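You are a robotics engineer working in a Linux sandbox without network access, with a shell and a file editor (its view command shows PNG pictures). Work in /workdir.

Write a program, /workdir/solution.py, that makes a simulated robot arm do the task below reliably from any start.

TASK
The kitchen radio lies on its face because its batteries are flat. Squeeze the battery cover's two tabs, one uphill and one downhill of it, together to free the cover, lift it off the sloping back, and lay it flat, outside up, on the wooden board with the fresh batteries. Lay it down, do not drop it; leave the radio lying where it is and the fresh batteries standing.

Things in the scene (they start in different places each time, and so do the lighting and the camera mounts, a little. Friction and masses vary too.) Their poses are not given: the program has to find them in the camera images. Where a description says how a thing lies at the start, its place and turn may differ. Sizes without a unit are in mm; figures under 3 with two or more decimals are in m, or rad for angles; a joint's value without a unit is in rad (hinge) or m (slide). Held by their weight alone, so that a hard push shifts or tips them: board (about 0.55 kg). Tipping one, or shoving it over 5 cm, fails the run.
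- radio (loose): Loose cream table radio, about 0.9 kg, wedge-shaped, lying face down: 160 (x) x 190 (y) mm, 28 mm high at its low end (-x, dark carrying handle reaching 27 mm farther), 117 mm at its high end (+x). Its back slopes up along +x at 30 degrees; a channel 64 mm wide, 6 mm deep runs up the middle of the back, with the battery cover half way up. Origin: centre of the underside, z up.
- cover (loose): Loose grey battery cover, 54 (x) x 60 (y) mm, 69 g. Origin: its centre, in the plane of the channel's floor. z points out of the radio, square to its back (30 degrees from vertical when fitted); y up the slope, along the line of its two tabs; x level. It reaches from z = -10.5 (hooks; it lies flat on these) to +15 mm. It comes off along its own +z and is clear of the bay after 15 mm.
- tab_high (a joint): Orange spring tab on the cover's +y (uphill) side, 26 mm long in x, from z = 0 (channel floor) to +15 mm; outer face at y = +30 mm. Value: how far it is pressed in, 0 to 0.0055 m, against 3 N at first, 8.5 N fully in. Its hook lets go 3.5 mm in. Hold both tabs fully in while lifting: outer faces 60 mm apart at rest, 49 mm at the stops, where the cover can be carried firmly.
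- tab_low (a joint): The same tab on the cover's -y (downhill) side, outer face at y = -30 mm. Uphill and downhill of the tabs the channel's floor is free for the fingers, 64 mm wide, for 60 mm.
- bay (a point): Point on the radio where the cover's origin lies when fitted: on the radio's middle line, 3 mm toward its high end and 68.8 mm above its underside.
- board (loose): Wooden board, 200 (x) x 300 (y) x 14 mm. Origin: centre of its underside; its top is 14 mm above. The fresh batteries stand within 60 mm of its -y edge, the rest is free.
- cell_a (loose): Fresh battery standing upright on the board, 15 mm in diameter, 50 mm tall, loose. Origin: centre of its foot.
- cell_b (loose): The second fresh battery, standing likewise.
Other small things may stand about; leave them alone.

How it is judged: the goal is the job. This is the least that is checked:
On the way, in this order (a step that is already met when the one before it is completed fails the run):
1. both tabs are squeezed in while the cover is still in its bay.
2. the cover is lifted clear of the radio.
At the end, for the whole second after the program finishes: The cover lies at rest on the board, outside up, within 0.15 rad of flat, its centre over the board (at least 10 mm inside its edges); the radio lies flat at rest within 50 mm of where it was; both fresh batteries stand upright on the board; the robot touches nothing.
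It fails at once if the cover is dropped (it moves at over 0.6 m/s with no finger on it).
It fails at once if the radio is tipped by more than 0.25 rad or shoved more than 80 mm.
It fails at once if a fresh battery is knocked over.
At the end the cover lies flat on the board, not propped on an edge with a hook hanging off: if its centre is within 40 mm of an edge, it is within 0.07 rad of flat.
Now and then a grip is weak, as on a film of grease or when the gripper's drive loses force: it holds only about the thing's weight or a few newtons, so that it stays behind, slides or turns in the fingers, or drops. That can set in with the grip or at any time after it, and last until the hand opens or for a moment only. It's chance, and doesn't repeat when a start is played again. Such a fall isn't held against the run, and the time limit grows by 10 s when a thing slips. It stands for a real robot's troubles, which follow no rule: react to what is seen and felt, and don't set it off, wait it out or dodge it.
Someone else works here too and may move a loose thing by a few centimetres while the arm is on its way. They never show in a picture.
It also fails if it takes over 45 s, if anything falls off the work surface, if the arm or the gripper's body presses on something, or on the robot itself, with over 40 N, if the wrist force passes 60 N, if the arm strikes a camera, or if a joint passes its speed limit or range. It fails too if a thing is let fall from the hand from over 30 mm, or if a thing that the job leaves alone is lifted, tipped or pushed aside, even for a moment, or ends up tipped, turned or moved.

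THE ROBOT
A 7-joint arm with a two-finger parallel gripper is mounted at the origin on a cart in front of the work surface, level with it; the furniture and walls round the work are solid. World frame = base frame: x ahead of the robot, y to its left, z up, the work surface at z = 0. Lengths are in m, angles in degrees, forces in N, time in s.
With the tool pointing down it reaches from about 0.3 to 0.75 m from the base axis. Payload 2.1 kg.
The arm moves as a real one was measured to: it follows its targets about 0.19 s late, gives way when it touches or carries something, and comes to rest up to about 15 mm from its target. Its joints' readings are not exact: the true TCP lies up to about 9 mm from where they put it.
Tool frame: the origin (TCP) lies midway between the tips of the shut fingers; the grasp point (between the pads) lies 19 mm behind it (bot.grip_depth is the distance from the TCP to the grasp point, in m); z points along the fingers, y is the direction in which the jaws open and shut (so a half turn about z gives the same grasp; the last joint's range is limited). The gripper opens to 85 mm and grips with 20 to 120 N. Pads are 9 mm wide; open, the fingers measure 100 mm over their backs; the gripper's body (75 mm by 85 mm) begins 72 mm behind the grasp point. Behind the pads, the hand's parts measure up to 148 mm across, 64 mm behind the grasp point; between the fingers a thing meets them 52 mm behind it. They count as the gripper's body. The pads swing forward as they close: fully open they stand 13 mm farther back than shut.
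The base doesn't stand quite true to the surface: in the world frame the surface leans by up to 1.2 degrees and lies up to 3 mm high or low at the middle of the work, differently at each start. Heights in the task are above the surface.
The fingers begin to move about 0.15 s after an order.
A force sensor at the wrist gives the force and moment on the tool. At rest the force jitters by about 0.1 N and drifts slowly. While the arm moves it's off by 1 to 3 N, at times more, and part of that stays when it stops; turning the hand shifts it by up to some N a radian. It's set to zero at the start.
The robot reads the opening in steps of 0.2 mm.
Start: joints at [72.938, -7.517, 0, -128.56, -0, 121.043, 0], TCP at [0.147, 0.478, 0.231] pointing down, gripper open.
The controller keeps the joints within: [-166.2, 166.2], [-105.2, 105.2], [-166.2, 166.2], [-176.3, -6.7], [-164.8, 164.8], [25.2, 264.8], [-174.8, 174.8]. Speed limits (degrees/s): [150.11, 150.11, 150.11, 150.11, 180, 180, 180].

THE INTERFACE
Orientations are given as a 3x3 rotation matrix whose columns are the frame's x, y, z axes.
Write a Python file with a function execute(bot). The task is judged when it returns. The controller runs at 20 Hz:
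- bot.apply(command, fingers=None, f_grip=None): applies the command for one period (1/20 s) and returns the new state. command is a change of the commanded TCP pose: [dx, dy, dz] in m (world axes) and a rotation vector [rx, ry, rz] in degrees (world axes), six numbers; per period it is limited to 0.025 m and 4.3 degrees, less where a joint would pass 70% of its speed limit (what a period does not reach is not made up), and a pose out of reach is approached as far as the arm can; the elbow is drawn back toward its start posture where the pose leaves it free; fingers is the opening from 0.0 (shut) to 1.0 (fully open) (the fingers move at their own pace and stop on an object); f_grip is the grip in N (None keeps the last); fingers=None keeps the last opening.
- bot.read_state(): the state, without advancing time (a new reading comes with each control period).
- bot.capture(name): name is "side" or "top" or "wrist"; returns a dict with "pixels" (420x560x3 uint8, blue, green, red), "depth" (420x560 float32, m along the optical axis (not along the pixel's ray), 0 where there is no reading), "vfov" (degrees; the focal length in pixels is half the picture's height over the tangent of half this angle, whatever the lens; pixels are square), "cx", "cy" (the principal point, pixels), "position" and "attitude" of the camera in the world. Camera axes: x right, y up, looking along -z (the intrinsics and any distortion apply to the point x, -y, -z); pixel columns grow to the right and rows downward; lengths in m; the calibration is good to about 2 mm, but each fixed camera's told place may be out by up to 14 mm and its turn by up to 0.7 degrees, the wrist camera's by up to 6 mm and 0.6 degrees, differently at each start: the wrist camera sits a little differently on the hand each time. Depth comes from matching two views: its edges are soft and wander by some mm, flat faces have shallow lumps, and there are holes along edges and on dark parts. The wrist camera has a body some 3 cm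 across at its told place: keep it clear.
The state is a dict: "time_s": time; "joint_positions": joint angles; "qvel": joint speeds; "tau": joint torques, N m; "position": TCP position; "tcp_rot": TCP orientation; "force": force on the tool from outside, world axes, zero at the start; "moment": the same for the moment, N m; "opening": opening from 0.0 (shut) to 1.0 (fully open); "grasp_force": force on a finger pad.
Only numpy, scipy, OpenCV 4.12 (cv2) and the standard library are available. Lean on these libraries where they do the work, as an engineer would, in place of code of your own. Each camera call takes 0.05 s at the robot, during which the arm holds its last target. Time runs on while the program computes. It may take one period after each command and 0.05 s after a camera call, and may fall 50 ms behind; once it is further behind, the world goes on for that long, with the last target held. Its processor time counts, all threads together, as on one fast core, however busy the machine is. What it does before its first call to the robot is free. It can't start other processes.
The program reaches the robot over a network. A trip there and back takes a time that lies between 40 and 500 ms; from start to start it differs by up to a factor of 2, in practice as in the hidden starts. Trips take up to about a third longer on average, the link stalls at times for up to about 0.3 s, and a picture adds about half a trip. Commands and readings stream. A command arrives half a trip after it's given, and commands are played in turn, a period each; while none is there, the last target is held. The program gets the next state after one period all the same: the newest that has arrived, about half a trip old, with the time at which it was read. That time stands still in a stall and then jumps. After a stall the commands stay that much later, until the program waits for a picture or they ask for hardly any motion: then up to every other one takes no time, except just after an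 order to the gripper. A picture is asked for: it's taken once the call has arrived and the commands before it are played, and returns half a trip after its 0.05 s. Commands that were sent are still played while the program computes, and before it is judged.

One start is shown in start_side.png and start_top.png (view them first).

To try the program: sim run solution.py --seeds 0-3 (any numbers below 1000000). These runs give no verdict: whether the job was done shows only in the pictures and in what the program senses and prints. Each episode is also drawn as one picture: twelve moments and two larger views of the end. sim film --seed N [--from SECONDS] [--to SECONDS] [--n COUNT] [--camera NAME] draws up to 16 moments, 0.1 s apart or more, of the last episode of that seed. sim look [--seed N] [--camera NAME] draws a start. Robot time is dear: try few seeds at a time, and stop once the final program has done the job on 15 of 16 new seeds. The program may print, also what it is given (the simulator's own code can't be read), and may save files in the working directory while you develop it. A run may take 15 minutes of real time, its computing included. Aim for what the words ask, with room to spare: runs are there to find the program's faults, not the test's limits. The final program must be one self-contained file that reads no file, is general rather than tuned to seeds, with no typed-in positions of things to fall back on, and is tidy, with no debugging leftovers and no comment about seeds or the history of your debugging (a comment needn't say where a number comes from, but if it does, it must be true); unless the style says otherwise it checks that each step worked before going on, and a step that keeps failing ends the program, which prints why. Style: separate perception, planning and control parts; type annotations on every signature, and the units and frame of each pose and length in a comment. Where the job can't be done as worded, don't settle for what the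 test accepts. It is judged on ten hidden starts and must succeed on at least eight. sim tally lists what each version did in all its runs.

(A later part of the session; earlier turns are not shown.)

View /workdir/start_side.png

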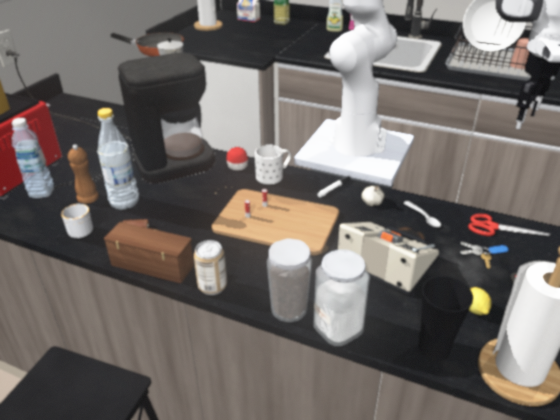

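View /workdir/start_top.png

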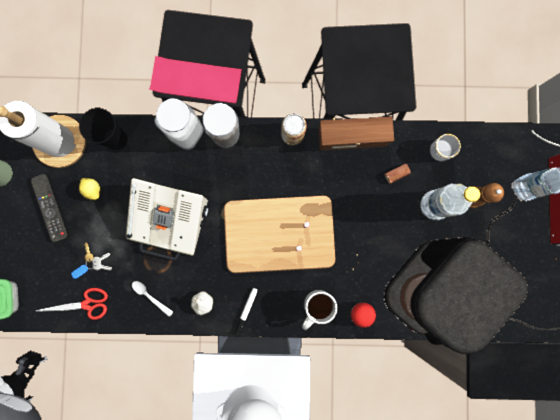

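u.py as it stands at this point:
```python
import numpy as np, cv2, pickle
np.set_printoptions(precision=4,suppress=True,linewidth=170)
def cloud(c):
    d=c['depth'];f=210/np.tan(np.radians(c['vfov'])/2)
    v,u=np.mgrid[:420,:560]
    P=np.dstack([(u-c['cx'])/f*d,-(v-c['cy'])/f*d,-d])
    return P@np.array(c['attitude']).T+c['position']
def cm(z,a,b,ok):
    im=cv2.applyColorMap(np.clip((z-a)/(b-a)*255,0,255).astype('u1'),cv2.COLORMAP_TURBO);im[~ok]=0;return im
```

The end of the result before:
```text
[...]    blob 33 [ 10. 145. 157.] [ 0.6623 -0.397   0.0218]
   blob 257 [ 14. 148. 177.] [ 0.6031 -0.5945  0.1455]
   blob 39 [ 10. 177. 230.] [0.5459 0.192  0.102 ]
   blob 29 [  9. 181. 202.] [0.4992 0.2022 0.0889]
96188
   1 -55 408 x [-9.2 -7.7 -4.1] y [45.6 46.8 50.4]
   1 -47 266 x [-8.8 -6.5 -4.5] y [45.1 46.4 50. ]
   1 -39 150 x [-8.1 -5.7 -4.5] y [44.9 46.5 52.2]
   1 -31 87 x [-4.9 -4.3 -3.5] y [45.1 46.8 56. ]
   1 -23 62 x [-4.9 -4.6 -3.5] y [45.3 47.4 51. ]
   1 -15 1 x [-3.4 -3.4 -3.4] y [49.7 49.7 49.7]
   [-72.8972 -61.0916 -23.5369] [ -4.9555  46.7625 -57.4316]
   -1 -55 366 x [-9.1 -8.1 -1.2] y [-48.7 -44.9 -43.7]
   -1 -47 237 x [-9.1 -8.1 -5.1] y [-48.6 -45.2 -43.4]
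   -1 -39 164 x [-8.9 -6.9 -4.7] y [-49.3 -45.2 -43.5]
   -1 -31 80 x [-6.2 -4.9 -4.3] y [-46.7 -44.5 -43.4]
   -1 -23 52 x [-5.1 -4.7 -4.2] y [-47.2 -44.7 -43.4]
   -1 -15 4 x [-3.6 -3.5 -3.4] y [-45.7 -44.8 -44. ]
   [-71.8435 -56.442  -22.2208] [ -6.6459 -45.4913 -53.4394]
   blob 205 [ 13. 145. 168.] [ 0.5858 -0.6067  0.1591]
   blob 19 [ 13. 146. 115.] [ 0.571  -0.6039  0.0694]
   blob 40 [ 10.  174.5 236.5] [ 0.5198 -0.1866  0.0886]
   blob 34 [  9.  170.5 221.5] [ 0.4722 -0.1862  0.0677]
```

```bash
cd /workdir; cat > rec.py <<'E'

import pickle as _pk
class _Rec:
    def __init__(s,b): s.b=b; s.grip_depth=b.grip_depth; s.log=[]; s.caps=[]
    def read_state(s): return s.b.read_state()
    def apply(s,c,fingers=None,f_grip=None):
        r=s.b.apply(c,fingers=fingers,f_grip=f_grip); s.log.append((np.array(c),fingers,f_grip,r)); return r
    def capture(s,n):
        c=s.b.capture(n); s.caps.append((n,c,s.b.read_state(),len(s.log))); return c
_ex=execute
def execute(bot):
    r=_Rec(bot)
    try: _ex(r)
    finally:
        k=int(abs(r.caps[0][1]['position'][0])*1e5)
        print('rec',k); _pk.dump((r.log,r.caps),open(f'data/r{k}.pkl','wb'))
E
cat > ex1.py <<'E'
import numpy as np, cv2
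from scipy.spatial.transform import Rotation as Ro
def cloud(c):
    d=c['depth'];f=210/np.tan(np.radians(c['vfov'])/2)
    v,u=np.mgrid[:420,:560]
    P=np.dstack([(u-c['cx'])/f*d,-(v-c['cy'])/f*d,-d])
    return P@np.array(c['attitude']).T+c['position']
def tabs(c,amin):
    h=cv2.cvtColor(c['pixels'],cv2.COLOR_BGR2HSV);P=cloud(c)
    m=(h[...,0]>4)&(h[...,0]<15)&(h[...,1]>155)&(h[...,2]>110)
    n,l,st,ce=cv2.connectedComponentsWithStats(m.astype('u1'))
    B=[np.median(P[(l==i)&(c['depth']>0)],0) for i in range(1,n) if st[i,4]>amin]
    best=min(((abs(np.linalg.norm(a-b)-.053)+abs(a[2]-b[2]-.026)+abs(a[2]-.09),i,j) for i,a in enumerate(B) for j,b in enumerate(B) if i!=j and np.isfinite(a+b).all()))
    a,b=B[best[1]],B[best[2]];print(a,b)
    yaw=np.arctan2(*(a-b)[1::-1]);u=np.array([np.cos(yaw),np.sin(yaw),0])
    y=u*np.cos(np.pi/6)+[0,0,.5];z=u*.5-[0,0,np.cos(np.pi/6)]
    return (a+b)/2+z*.014,np.c_[np.cross(y,z),y,z]
def execute(bot):
    s=bot.read_state()
    def wait(n,**k):
        for i in range(n): s=bot.apply(np.zeros(6),**k)
        return s
    def rel(d,r,T):
        n=int(T*20);t=np.linspace(0,1,n+1);w=np.diff(t**3*(10-15*t+6*t*t))
        for a in w: bot.apply(np.r_[d,r]*a)
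    def go(p,R,T):
        s=bot.read_state()
        rel(p-s['position'],Ro.from_matrix(R@s['tcp_rot'].T).as_rotvec(degrees=True),T)
        s=wait(14)
        print(s['time_s'],'err',((p-s['position'])*1e3).round(1),Ro.from_matrix(R@s['tcp_rot'].T).as_rotvec(degrees=True).round(2),s['force'].round(1))
    o,R=tabs(bot.capture('top'),15);bot.capture('wrist')
    go(o-R[:,2]*.1,R,2.5)
    o,R=tabs(bot.capture('wrist'),100)
    go(o-R[:,2]*.03,R,1);go(o-R[:,2]*.03,R,.3)
    o,R=tabs(bot.capture('wrist'),100)
    go(o-R[:,2]*.02,R,.5);go(o-R[:,2]*.02,R,.3)
    s=wait(10,fingers=.88,f_grip=40);bot.capture('wrist');f0=s['force']
    for i in range(70):
        s=bot.apply(np.r_[R[:,2]*.001,0,0,0])
        if (s['force']-f0)@R[:,2]<-5:break
    s=wait(8);print('touch',(s['position']-o)@R,(s['force']-f0)@R);bot.capture('wrist')
    p=s['position']-R[:,2]*.008
    go(p,R,.4);go(p,R,.3)
    s=wait(25,fingers=0.,f_grip=40);print(s['opening']*85,s['grasp_force'],(s['force']-f0)@R);bot.capture('wrist')
    go(p-R[:,2]*.04,R,1.5);bot.capture('wrist');bot.capture('top');bot.capture('side')
    s=bot.read_state();print(s['opening']*85,s['grasp_force'],(s['force']-f0)@R)
E
cat ex1.py rec.py > dev.py; sim run dev.py --seeds 1
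```

```text
seed 1: ran (19.77 s)
  peaks (forces smoothed over 0.04 s; joint_speed as a share of its limit): {'wrist_N': 9.74, 'joint_speed': 0.51}
  printed:
    [ 0.52856737 -0.1531276   0.07784925] [ 0.48227983 -0.16484157  0.05409858]
    3.5083 err [  8.3 -15.4  -0.9] [-0.82 -0.72  0.28] [-1.   1.6  1.4]
    [ 0.53961055 -0.17310968  0.10015154] [ 0.49422962 -0.18619179  0.07258065]
    5.3917 err [ 4.9 -2.6  1.5] [-0.42  0.06 -0.09] [-0.7  1.6  1.3]
    6.3917 err [ 0.2 -0.5  0.2] [ 0.03  0.02 -0.03] [-0.8  1.7  1.4]
    [ 0.53902398 -0.177267    0.10112463] [ 0.4930329  -0.18839036  0.0737908 ]
    7.775 err [-0.5 -0.9 -0.4] [-0.03  0.01 -0.06] [-0.6  1.4  1.5]
    8.775 err [0.1 0.2 0.3] [-0.01 -0.01 -0.01] [-0.8  1.4  1.3]
    touch [-0.00486005  0.00339503  0.01428456] [ 0.89110398  1.35756726 -8.34417951]
    13.275 err [-2.1  1.4  7.6] [0.21 0.44 0.27] [-1.   1.2  1.6]
    14.275 err [-2.5 -2.1  1.6] [-0.67  0.48 -0.  ] [-0.7  1.5  1.2]
    46.246370023419196 40.965109136802766 [-0.15361328 -0.70844766  0.64787019]
    17.925 err [-2.1  0.1 -0.6] [-0.3   0.23 -0.16] [-0.6  1.4  0.7]
    46.246370023419196 40.96443298470376 [-0.04082788 -0.39001598  0.49671024]
    rec 45149
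seed 1 drawn, picture: /workdir/pics/film_5_1.png
1 run
```

```bash
cd /workdir; cat > show.py <<'E'
from u import *
import sys
log,caps=pickle.load(open(f'data/r{sys.argv[1]}.pkl','rb'))
I=[]
for i,(n,c,s,k) in enumerate(caps):
    im=c['pixels'].copy();cv2.putText(im,f"{i} t={s['time_s']:.1f}",(5,20),0,.7,(0,255,0),2);I.append(im)
I=I[int(sys.argv[2]) if len(sys.argv)>2 else 0:][:12]
while len(I)%3:I.append(I[0]*0)
cv2.imwrite('m.png',np.vstack([np.hstack(I[i:i+3]) for i in range(0,len(I),3)]))
E
python3 show.py 45149; python3 -c "
from u import *
log,caps=pickle.load(open('data/r45149.pkl','rb'))
np.set_printoptions(precision=1)
p=caps[0][2]['position'].copy();R=caps[4][2]['tcp_rot'];o=caps[4][2]['position']
for i,(c,f,g,s) in enumerate(log):
    p+=c[:3]
    if i%3==0 and i>40:print(i,s['time_s'],(p-o)@R*1e3,(s['position']-o)@R*1e3,s['force']@R,round(s['opening']*85,1),round(s['grasp_force'],1))
"
```

View /workdir/m.png

View /workdir/pics/film_5_1.png

```text
42 2.4417 [ 41.1 -16.4 -67.5] [128.4 -31.7 -92.1] [-0.3 -0.8 -2. ] 85.0 0.0
45 2.6 [ 28.8 -14.8 -64.8] [ 85.8 -28.9 -81.8] [ 1.3  0.2 -1.8] 85.0 0.0
48 2.7583 [ 25.7 -14.4 -64.1] [ 59.7 -25.6 -74.2] [ 0.4  0.5 -2.7] 85.0 0.0
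51 2.9083 [ 25.6 -14.4 -64.1] [ 48.4 -22.4 -70.7] [ 0.7  0.2 -1.2] 85.0 0.0
54 3.0583 [ 25.6 -14.4 -64.1] [ 45.3 -20.9 -69.3] [ 1.4  0.4 -1.2] 85.0 0.0
57 3.2 [ 25.6 -14.4 -64.1] [ 43.2 -21.1 -68.2] [ 1.5  0.6 -0.8] 85.0 0.0
60 3.3417 [ 25.6 -14.4 -64.1] [ 42.3 -20.  -67.6] [ 1.6  0.1 -1.2] 85.0 0.0
63 3.5083 [ 25.6 -14.4 -64.1] [ 42.5 -17.8 -67. ] [ 1.8  0.2 -1.5] 85.0 0.0
66 3.8417 [ 24.6 -13.9 -62.5] [ 41.1 -16.6 -66.5] [ 1.7  0.5 -1.2] 85.0 0.0
69 4.0 [ 19.3 -11.5 -54.6] [ 40.9 -17.  -66.2] [ 1.9  0.4 -1.3] 85.0 0.0
72 4.15 [  9.7  -7.3 -40.4] [ 39.  -16.9 -65.3] [ 1.3  0.8 -1.8] 85.0 0.0
75 4.3 [ -1.   -2.5 -24.3] [ 37.3 -16.8 -58.1] [ 1.9  0.8 -1.5] 85.0 0.0
78 4.4417 [ -9.4   1.3 -11.9] [ 32.1 -15.5 -44.3] [ 1.3  0.3 -2.1] 85.0 0.0
81 4.6 [-13.1   2.9  -6.4] [ 22.3 -11.2 -27.4] [ 0.7  1.5 -1.2] 85.0 0.0
84 4.7333 [-13.4   3.1  -5.9] [ 15.   -6.8 -16.7] [ 1.2  1.3 -1.2] 85.0 0.0
87 4.9 [-13.4   3.1  -5.9] [ 10.3  -3.1 -10.5] [ 1.5  0.7 -1.2] 85.0 0.0
90 5.05 [-13.4   3.1  -5.9] [ 8.6 -2.2 -9.6] [ 1.6  0.4 -1.4] 85.0 0.0
93 5.1917 [-13.4   3.1  -5.9] [ 7.6 -2.6 -9.6] [ 1.6  0.7 -1.7] 85.0 0.0
96 5.35 [-13.4   3.1  -5.9] [ 6.8 -3.  -9.4] [ 1.5  0.5 -1.3] 85.0 0.0
99 5.4833 [-14.2   4.   -5.7] [ 6.4 -3.2 -9.3] [ 1.9  0.6 -1.3] 85.0 0.0
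102 5.6417 [-17.    7.3  -5.1] [ 5.9 -3.4 -9. ] [ 1.7  0.6 -1.1] 85.0 0.0
105 5.8 [-17.1   7.5  -5. ] [ 5.6 -2.  -8.8] [ 1.7  0.5 -1.2] 85.0 0.0
108 5.95 [-17.1   7.5  -5. ] [ 4.9  1.3 -8.7] [ 1.9  0.2 -1.3] 85.0 0.0
111 6.1 [-17.1   7.5  -5. ] [ 4.4  2.1 -8.6] [ 1.8  0.6 -1.6] 85.0 0.0
114 6.25 [-17.1   7.5  -5. ] [ 3.9  1.7 -8.5] [ 2.   0.6 -1.5] 85.0 0.0
117 6.3917 [-17.1   7.5  -5. ] [ 3.5  1.2 -8.4] [ 1.8  0.4 -1.4] 85.0 0.0
120 6.7167 [-17.6   7.4  -3.8] [ 3.2  0.6 -8.1] [ 1.6  0.4 -1.4] 85.0 0.0
123 6.875 [-19.    7.3   0.4] [ 3.1  0.9 -8.1] [ 1.8  0.7 -1.4] 85.0 0.0
126 7.0167 [-19.9   7.2   2.8] [ 2.6  1.4 -6.4] [ 1.5  0.6 -1.6] 85.0 0.0
129 7.175 [-19.9   7.2   2.9] [ 2.4  1.1 -2.2] [ 1.9  0.  -1.2] 85.0 0.0
132 7.3167 [-19.9   7.2   2.9] [ 3.   1.3 -0.2] [ 1.3  0.3 -1.5] 85.0 0.0
135 7.4583 [-19.9   7.2   2.9] [ 2.5  1.6 -0. ] [ 1.4  0.8 -1.7] 85.0 0.0
138 7.625 [-19.9   7.2   2.9] [ 1.5  1.5 -0.3] [ 1.7  0.4 -1.4] 85.0 0.0
141 7.775 [-19.9   7.2   2.9] [ 1.1  1.2 -0.3] [ 1.5  0.5 -1.4] 85.0 0.0
144 7.9167 [-20.3   6.8   2.9] [ 1.1  1.1 -0.3] [ 1.5  0.3 -1.5] 85.0 0.0
147 8.0667 [-20.7   6.4   2.9] [ 1.   1.  -0.2] [ 1.8  0.5 -1.4] 85.0 0.0
150 8.2167 [-20.7   6.4   2.9] [ 0.7  0.7 -0.2] [ 1.7  0.5 -1.2] 85.0 0.0
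153 8.3667 [-20.7   6.4   2.9] [ 0.4  0.5 -0.2] [ 1.5  0.4 -1.7] 85.0 0.0
156 8.525 [-20.7   6.4   2.9] [ 0.4  0.3 -0.2] [ 1.6  0.4 -1.4] 85.0 0.0
159 8.6667 [-20.7   6.4   2.9] [ 0.3  0.3 -0.1] [ 1.7  0.4 -1.6] 85.0 0.0
162 8.8167 [-20.7   6.4   2.9] [ 0.3  0.2 -0.1] [ 1.4  0.4 -1.7] 85.0 0.0
165 8.975 [-20.7   6.4   2.9] [ 0.2  0.1 -0.1] [ 1.6  0.3 -1.5] 85.0 0.0
168 9.1167 [-20.7   6.4   2.9] [ 0.1  0.1 -0.1] [ 1.5  0.5 -1.5] 74.9 0.0
171 9.2667 [-20.7   6.4   2.9] [ 0.1  0.  -0. ] [ 1.6  0.7 -1.4] 74.7 0.0
174 9.6 [-20.7   6.4   5.9] [-0. -0.  0.] [ 1.6  0.7 -1.5] 74.7 0.0
177 9.75 [-20.7   6.4   8.9] [0.  0.1 0.6] [ 1.5  0.7 -1.9] 74.7 0.0
180 9.9 [-20.7   6.4  11.9] [ 0.1 -0.2  2.9] [ 1.3  0.3 -1.5] 74.7 0.0
183 10.0417 [-20.7   6.4  14.9] [ 0.2 -0.4  5.5] [ 1.2  0.9 -1.3] 74.7 0.0
186 10.2 [-20.7   6.4  17.9] [-0.  -0.7  8.3] [ 1.5  1.  -1.8] 74.7 0.0
189 10.35 [-20.7   6.4  20.9] [-0.4 -1.  10.9] [ 1.3  0.6 -1.6] 74.7 0.0
192 10.4917 [-20.7   6.4  23.9] [-0.8 -1.2 13.2] [ 1.3  0.6 -1.1] 74.7 0.0
195 10.65 [-20.7   6.4  26.9] [-1.1 -1.5 15.6] [ 1.5  0.6 -1.3] 74.7 0.0
198 10.7917 [-20.7   6.4  29.9] [-1.4 -1.8 17.8] [ 1.9  0.6 -1.5] 74.7 0.0
201 10.95 [-20.7   6.4  32.9] [-1.6 -1.8 20.4] [ 1.9  1.1 -1.6] 74.7 0.0
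204 11.0917 [-20.7   6.4  35.9] [-1.5 -1.8 23. ] [ 1.3  0.3 -1.7] 74.7 0.0
207 11.2417 [-20.7   6.4  38.9] [-1.5 -1.7 25.8] [ 2.   0.6 -1.4] 74.7 0.0
210 11.3833 [-20.7   6.4  41.9] [-1.5 -1.7 28.5] [ 1.5  0.8 -1.6] 74.7 0.0
213 11.55 [-20.7   6.4  44.9] [-1.9 -0.9 31.3] [ 2.1  1.1 -5.9] 74.7 2.0
216 11.6833 [-20.7   6.4  45.9] [-2.8  0.8 32.3] [ 2.6  1.1 -9.1] 74.7 3.8
219 11.85 [-20.7   6.4  45.9] [-4.   3.1 33.5] [  2.7   1.9 -10.2] 74.7 4.2
222 12.0 [-20.7   6.4  45.9] [-4.4  3.9 34. ] [ 2.5  2.  -9.7] 74.7 4.3
225 12.3167 [-20.6   6.4  43.6] [-4.6  4.  34. ] [  3.1   2.  -10.3] 74.7 4.4
228 12.475 [-20.6   6.3  38.6] [-4.6  4.  34. ] [  3.9   2.7 -10.3] 74.7 4.4
231 12.625 [-20.6   6.3  37.8] [-4.8  4.1 33.7] [ 1.9  0.8 -1.6] 74.7 0.0
234 12.775 [-20.6   6.3  37.8] [-6.4  2.5 32.8] [ 1.4  0.5 -2. ] 74.7 0.0
237 12.925 [-20.6   6.3  37.8] [-7.8  0.8 32.8] [ 1.2  0.7 -1.6] 74.7 0.0
240 13.075 [-20.6   6.3  37.8] [-7.   0.9 33.3] [ 2.   0.5 -1.5] 74.7 0.0
243 13.225 [-20.6   6.3  37.8] [-6.3  1.5 33.4] [ 1.4  0.4 -1.6] 74.7 0.1
246 13.375 [-20.2   6.8  36.2] [-6.3  1.6 33.4] [ 1.6  0.4 -1.7] 74.7 0.1
249 13.525 [-18.8   8.5  30.6] [-6.2  1.7 33.3] [ 1.4  0.2 -1.1] 74.7 0.0
252 13.675 [-18.7   8.6  30.4] [-4.   3.5 31.9] [ 1.2  0.4 -1.3] 74.7 0.0
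255 13.8083 [-18.7   8.6  30.4] [-2.9  5.4 29.8] [ 1.1  0.5 -1.1] 74.7 0.0
258 13.975 [-18.7   8.6  30.4] [-3.2  5.4 28.9] [ 1.3  0.6 -1.3] 74.7 0.0
261 14.1083 [-18.7   8.6  30.4] [-3.2  5.4 28.8] [ 1.4  0.4 -1.4] 74.7 0.0
264 14.275 [-18.7   8.6  30.4] [-3.   5.5 28.8] [ 1.6  0.4 -1.2] 74.7 0.0
267 14.4167 [-18.7   8.6  30.4] [-3.   5.6 28.8] [ 1.6  0.2 -1.2] 74.7 0.0
270 14.575 [-18.7   8.6  30.4] [-3.   5.5 28.8] [ 1.8 -0.2 -1.2] 67.6 0.0
273 14.725 [-18.7   8.6  30.4] [-3.7  5.5 28.1] [ 3.4  2.7 -9.1] 46.2 42.6
276 14.8667 [-18.7   8.6  30.4] [-3.6  6.5 27.7] [ 1.4  0.  -0.9] 46.2 41.0
279 15.025 [-18.7   8.6  30.4] [-3.3  6.4 27.7] [ 1.3  0.1 -0.7] 46.2 41.0
282 15.1667 [-18.7   8.6  30.4] [-3.3  6.3 27.8] [ 1.5 -0.1 -0.8] 46.2 41.0
285 15.3167 [-18.7   8.6  30.4] [-3.3  6.3 27.8] [ 1.6  0.1 -0.6] 46.2 41.0
288 15.4583 [-18.7   8.6  30.4] [-3.3  6.3 27.8] [ 1.4  0.  -0.8] 46.2 41.0
291 15.8333 [-18.7   8.6  30.3] [-3.3  6.3 27.8] [ 1.5  0.1 -0.8] 46.2 41.0
294 15.9833 [-18.8   8.5  28.9] [-3.3  6.3 27.8] [ 1.5  0.  -0.8] 46.2 41.0
297 16.125 [-18.9   8.3  25.3] [-3.3  6.3 27.8] [ 1.5 -0.2 -0.8] 46.2 41.0
300 16.2833 [-19.    7.9  19.4] [-3.5  6.7 26.7] [ 1.6 -0.2 -0.4] 46.2 41.0
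303 16.4333 [-19.2   7.5  12.1] [-3.9  8.6 23.5] [ 1.5  0.2 -0.7] 46.2 41.0
306 16.575 [-19.4   7.    4.3] [-4.2  9.8 18.4] [ 1.7  0.1 -0.3] 46.2 41.0
309 16.7333 [-19.6   6.6  -2.7] [-4.7 10.4 10.4] [ 1.9  0.3 -0.6] 46.2 41.0
312 16.8833 [-19.8   6.3  -7.8] [-5.2 10.2  2.2] [ 1.3  0.2 -0.9] 46.2 41.0
315 17.025 [-19.8   6.1 -10.6] [-5.6  9.4 -4.7] [ 1.6  0.2 -1.1] 46.2 41.0
318 17.1833 [-19.9   6.1 -11.4] [ -5.8   8.1 -10.1] [ 1.8  0.1 -0.7] 46.2 41.0
321 17.325 [-19.9   6.1 -11.4] [ -5.8   7.  -12.6] [ 1.3 -0.3 -0.6] 46.2 41.0
324 17.4833 [-19.9   6.1 -11.4] [ -5.5   6.2 -13.5] [ 1.6  0.2 -0.6] 46.2 41.0
327 17.625 [-19.9   6.1 -11.4] [ -5.1   6.  -13.5] [ 1.6  0.1 -0.9] 46.2 41.0
330 17.7833 [-19.9   6.1 -11.4] [ -5.    5.9 -13.5] [ 1.6  0.3 -0.6] 46.2 41.0
333 17.925 [-19.9   6.1 -11.4] [ -5.    5.9 -13.5] [ 1.5  0.1 -0.8] 46.2 41.0
```

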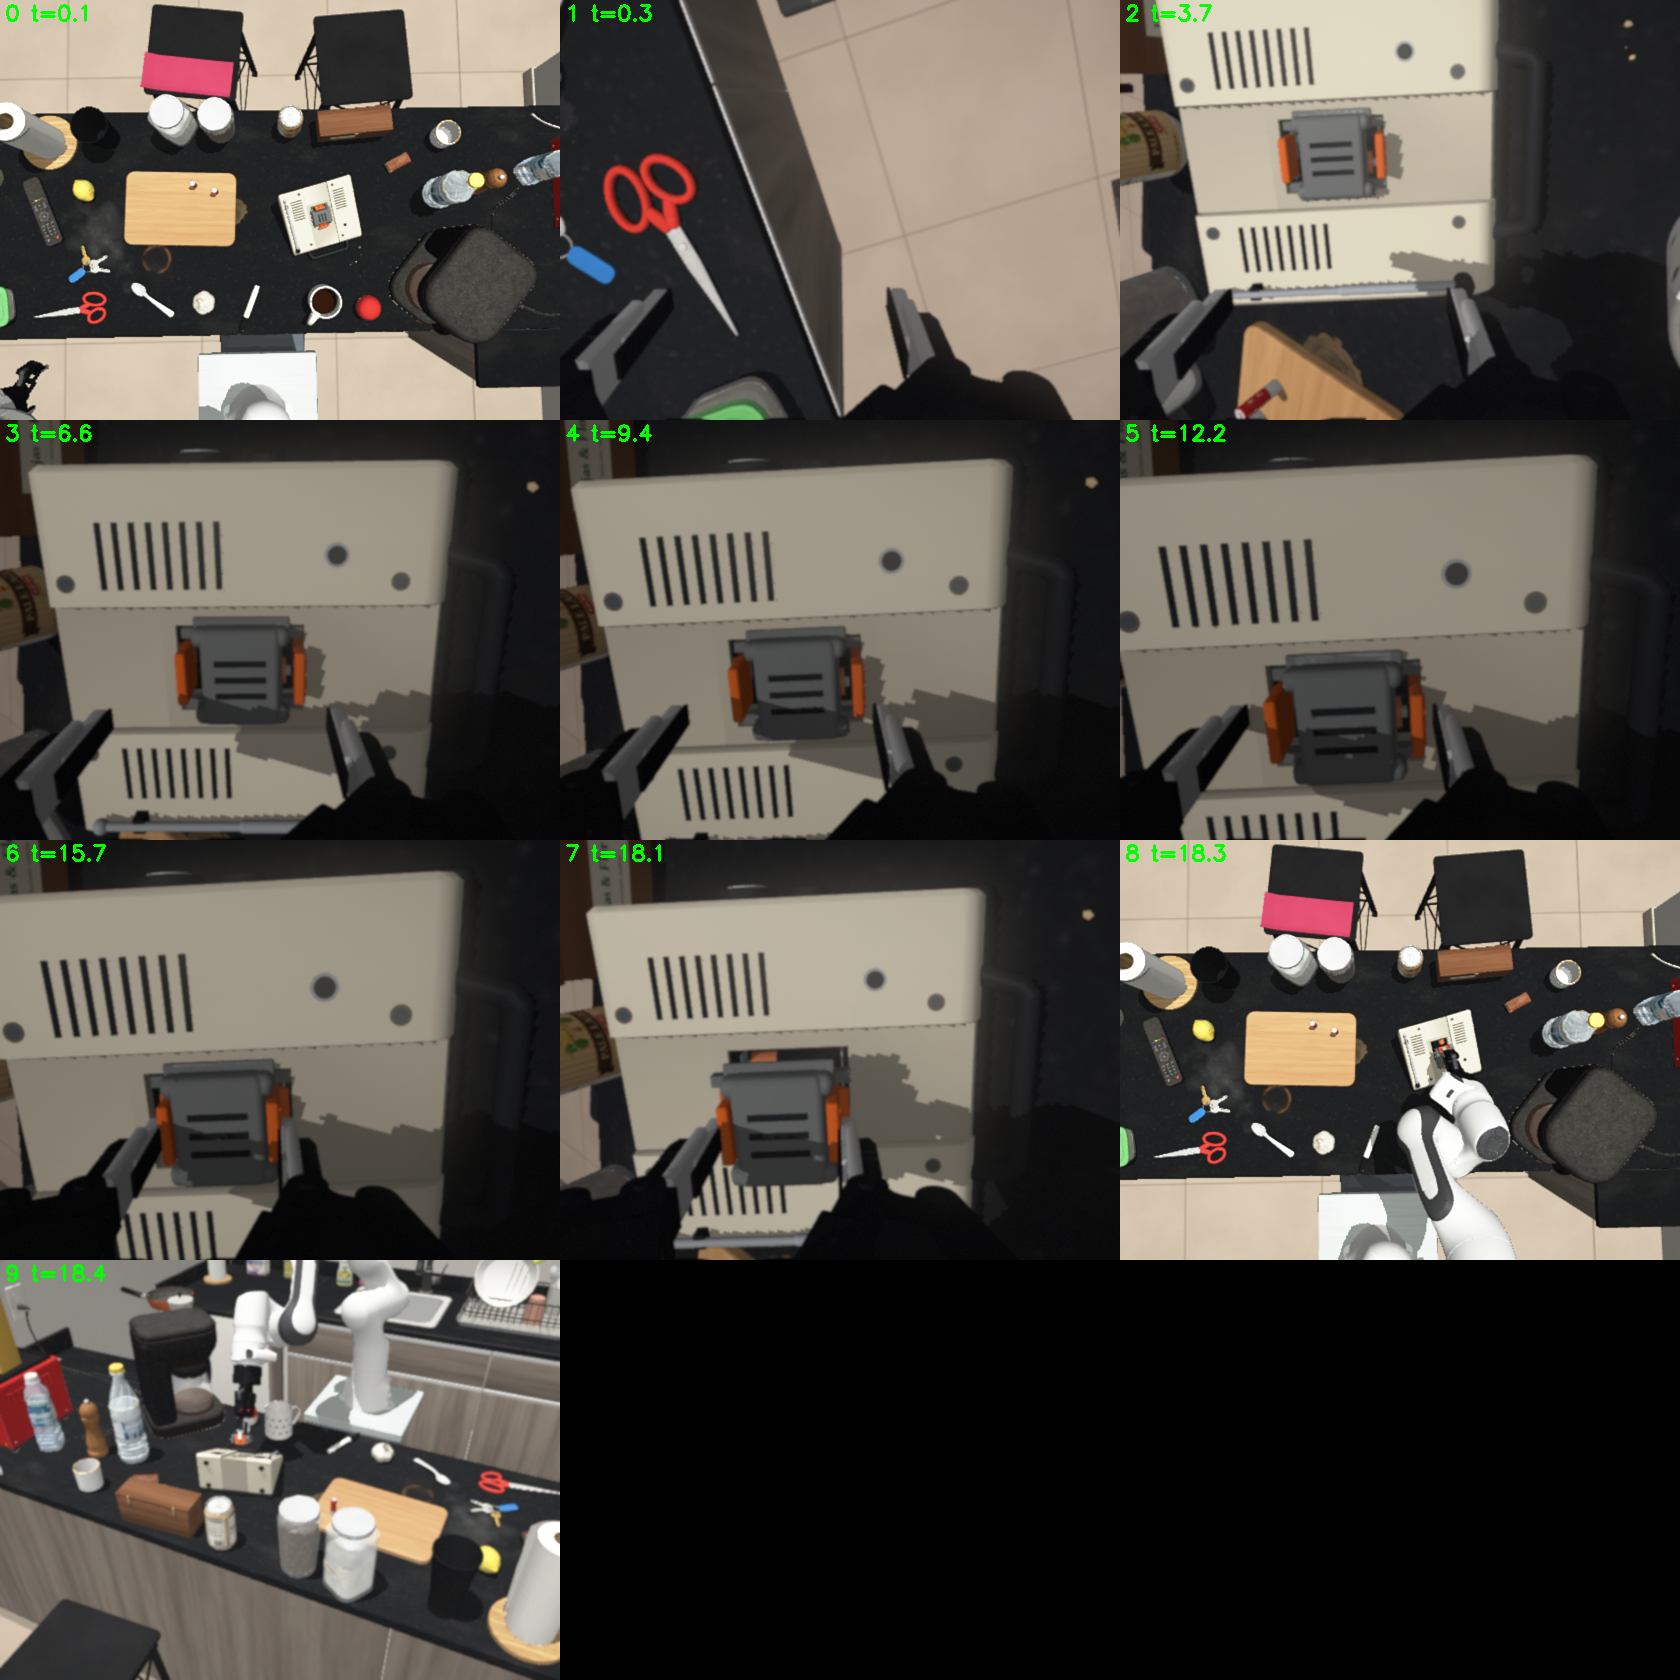

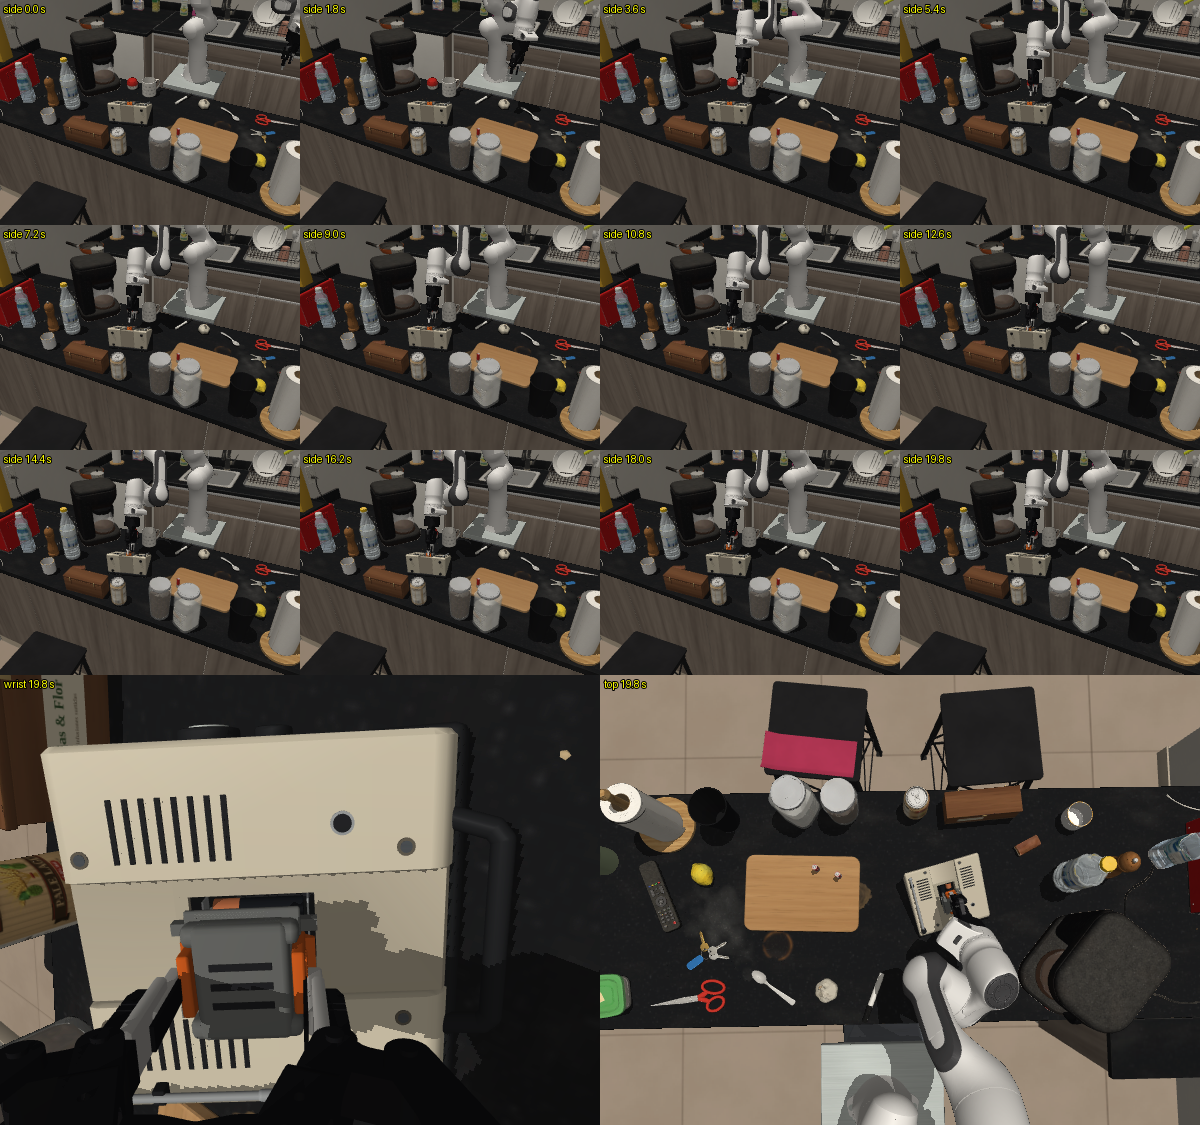

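```bash
cd /workdir; cat > a2.py <<'E'
from u import *
import ex1
log,caps=pickle.load(open('data/r45149.pkl','rb'))
rows=[]
for i in (2,3,5,7):
    c=caps[i][1];P=cloud(c);o,R=ex1.tabs(caps[3][1],100)
    if i==7:o=o+caps[7][2]['position']-caps[6][2]['position']
    L=(P-o)@R*[-1,1,-1];ok=c['depth']>0
    h=cv2.cvtColor(c['pixels'],cv2.COLOR_BGR2HSV)
    for nm,m in dict(top=(abs(L[...,0])<.016)&(abs(L[...,1])<.014),floor=(abs(L[...,0])<.02)&(abs(abs(L[...,1])-.06)<.02),sh=(abs(abs(L[...,0])-.06)<.02)&(abs(L[...,1])<.07)).items():
        q=L[m&ok&(abs(L[...,2])<.02)]
        if len(q)>20:
            k=np.linalg.lstsq(np.c_[q[:,:2],q[:,0]*0+1],q[:,2])[0];print(i,nm,np.degrees(k[:2]),k[2]*1e3,np.std(q[:,2]-q[:,:2]@k[:2])*1e3)
    v,u=np.argwhere(ok&(np.linalg.norm(L-[0,0,.014],axis=2)<.01)).mean(0).astype(int)
    sl=np.s_[v-80:v+80,u-100:u+100]
    m=(h[...,0]>4)&(h[...,0]<15)&(h[...,1]>165)&(h[...,2]>45)
    print(np.percentile(h[sl][m[sl]],[5,50,95],axis=0))
    rows.append(np.hstack([cv2.convertScaleAbs(c['pixels'],alpha=1.5)[sl],cm(L[...,2],-.005,.02,ok)[sl],(np.dstack([m]*3)*255).astype('u1')[sl]]))
h=cv2.cvtColor(caps[2][1]['pixels'],cv2.COLOR_BGR2HSV);print('wood',h[380,190],h[400,220],'cell',h[402,135],'stain',h[350,215])
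for k in (197,10321,3756,96188):
    c=pickle.load(open(f'data/g{k}.pkl','rb'))['top'];h=cv2.cvtColor(c['pixels'],cv2.COLOR_BGR2HSV);print(h[220,280],h[215,180],h[217,243])
cv2.imwrite('m.png',cv2.resize(np.vstack(rows),None,fx=2.5,fy=2.5))
E
python3 a2.py
```

View /workdir/m.png

```text
[ 0.539  -0.1773  0.1011] [ 0.493  -0.1884  0.0738]
2 top [-1.0305  0.3504] 14.041624492636782 0.6951263800545009
2 floor [-0.8016 -0.552 ] -0.8776829455316341 0.7094694964013669
2 sh [-0.7471 -0.363 ] 4.902983859594727 0.7606099766518777
[[  9. 168.  91.]
 [  9. 186. 198.]
 [ 10. 201. 221.]]
[ 0.539  -0.1773  0.1011] [ 0.493  -0.1884  0.0738]
3 top [-0.6201 -0.7268] 14.787682452109031 0.6149191126487147
3 floor [-1.0226 -0.6346] -0.1427922595401973 1.088064236893805
3 sh [-0.4687 -0.4194] 5.598112351236139 0.8361059922627945
[[  9. 174.  58.]
 [ 10. 210. 109.]
 [ 11. 222. 155.]]
[ 0.539  -0.1773  0.1011] [ 0.493  -0.1884  0.0738]
5 top [-1.8239  6.2584] 11.510205285569251 2.4681353757312032
5 floor [-3.2926  0.2014] -1.5587764921242213 4.214102152344002
5 sh [-0.6822 -0.4341] 2.9946286608836883 0.7965511293295467
[[  9.   184.    52.  ]
 [ 10.   217.    78.  ]
 [ 11.   230.   142.85]]
[ 0.539  -0.1773  0.1011] [ 0.493  -0.1884  0.0738]
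7 top [-3.0476  3.7989] 8.419919597787768 2.8421277465580443
7 floor [-2.0142 -9.8235] 7.295768419180146 12.15561015980332
7 sh [22.8683  1.2657] 11.57228081570671 6.795844842586011
[[  9. 180.  72.]
 [ 10. 211. 102.]
 [ 10. 218. 182.]]
wood [ 15 124 193] [ 15 128 185] cell [  0 207 107] stain [16 99 93]
[ 21  85 248] [ 86  11 164] [ 17  73 115]
[90 13 19] [ 18 105 236] [16 71 79]
[ 21  88 248] [ 12 144 214] [18 84 67]
[105  22  46] [ 21  83 249] [ 19  94 245]
```

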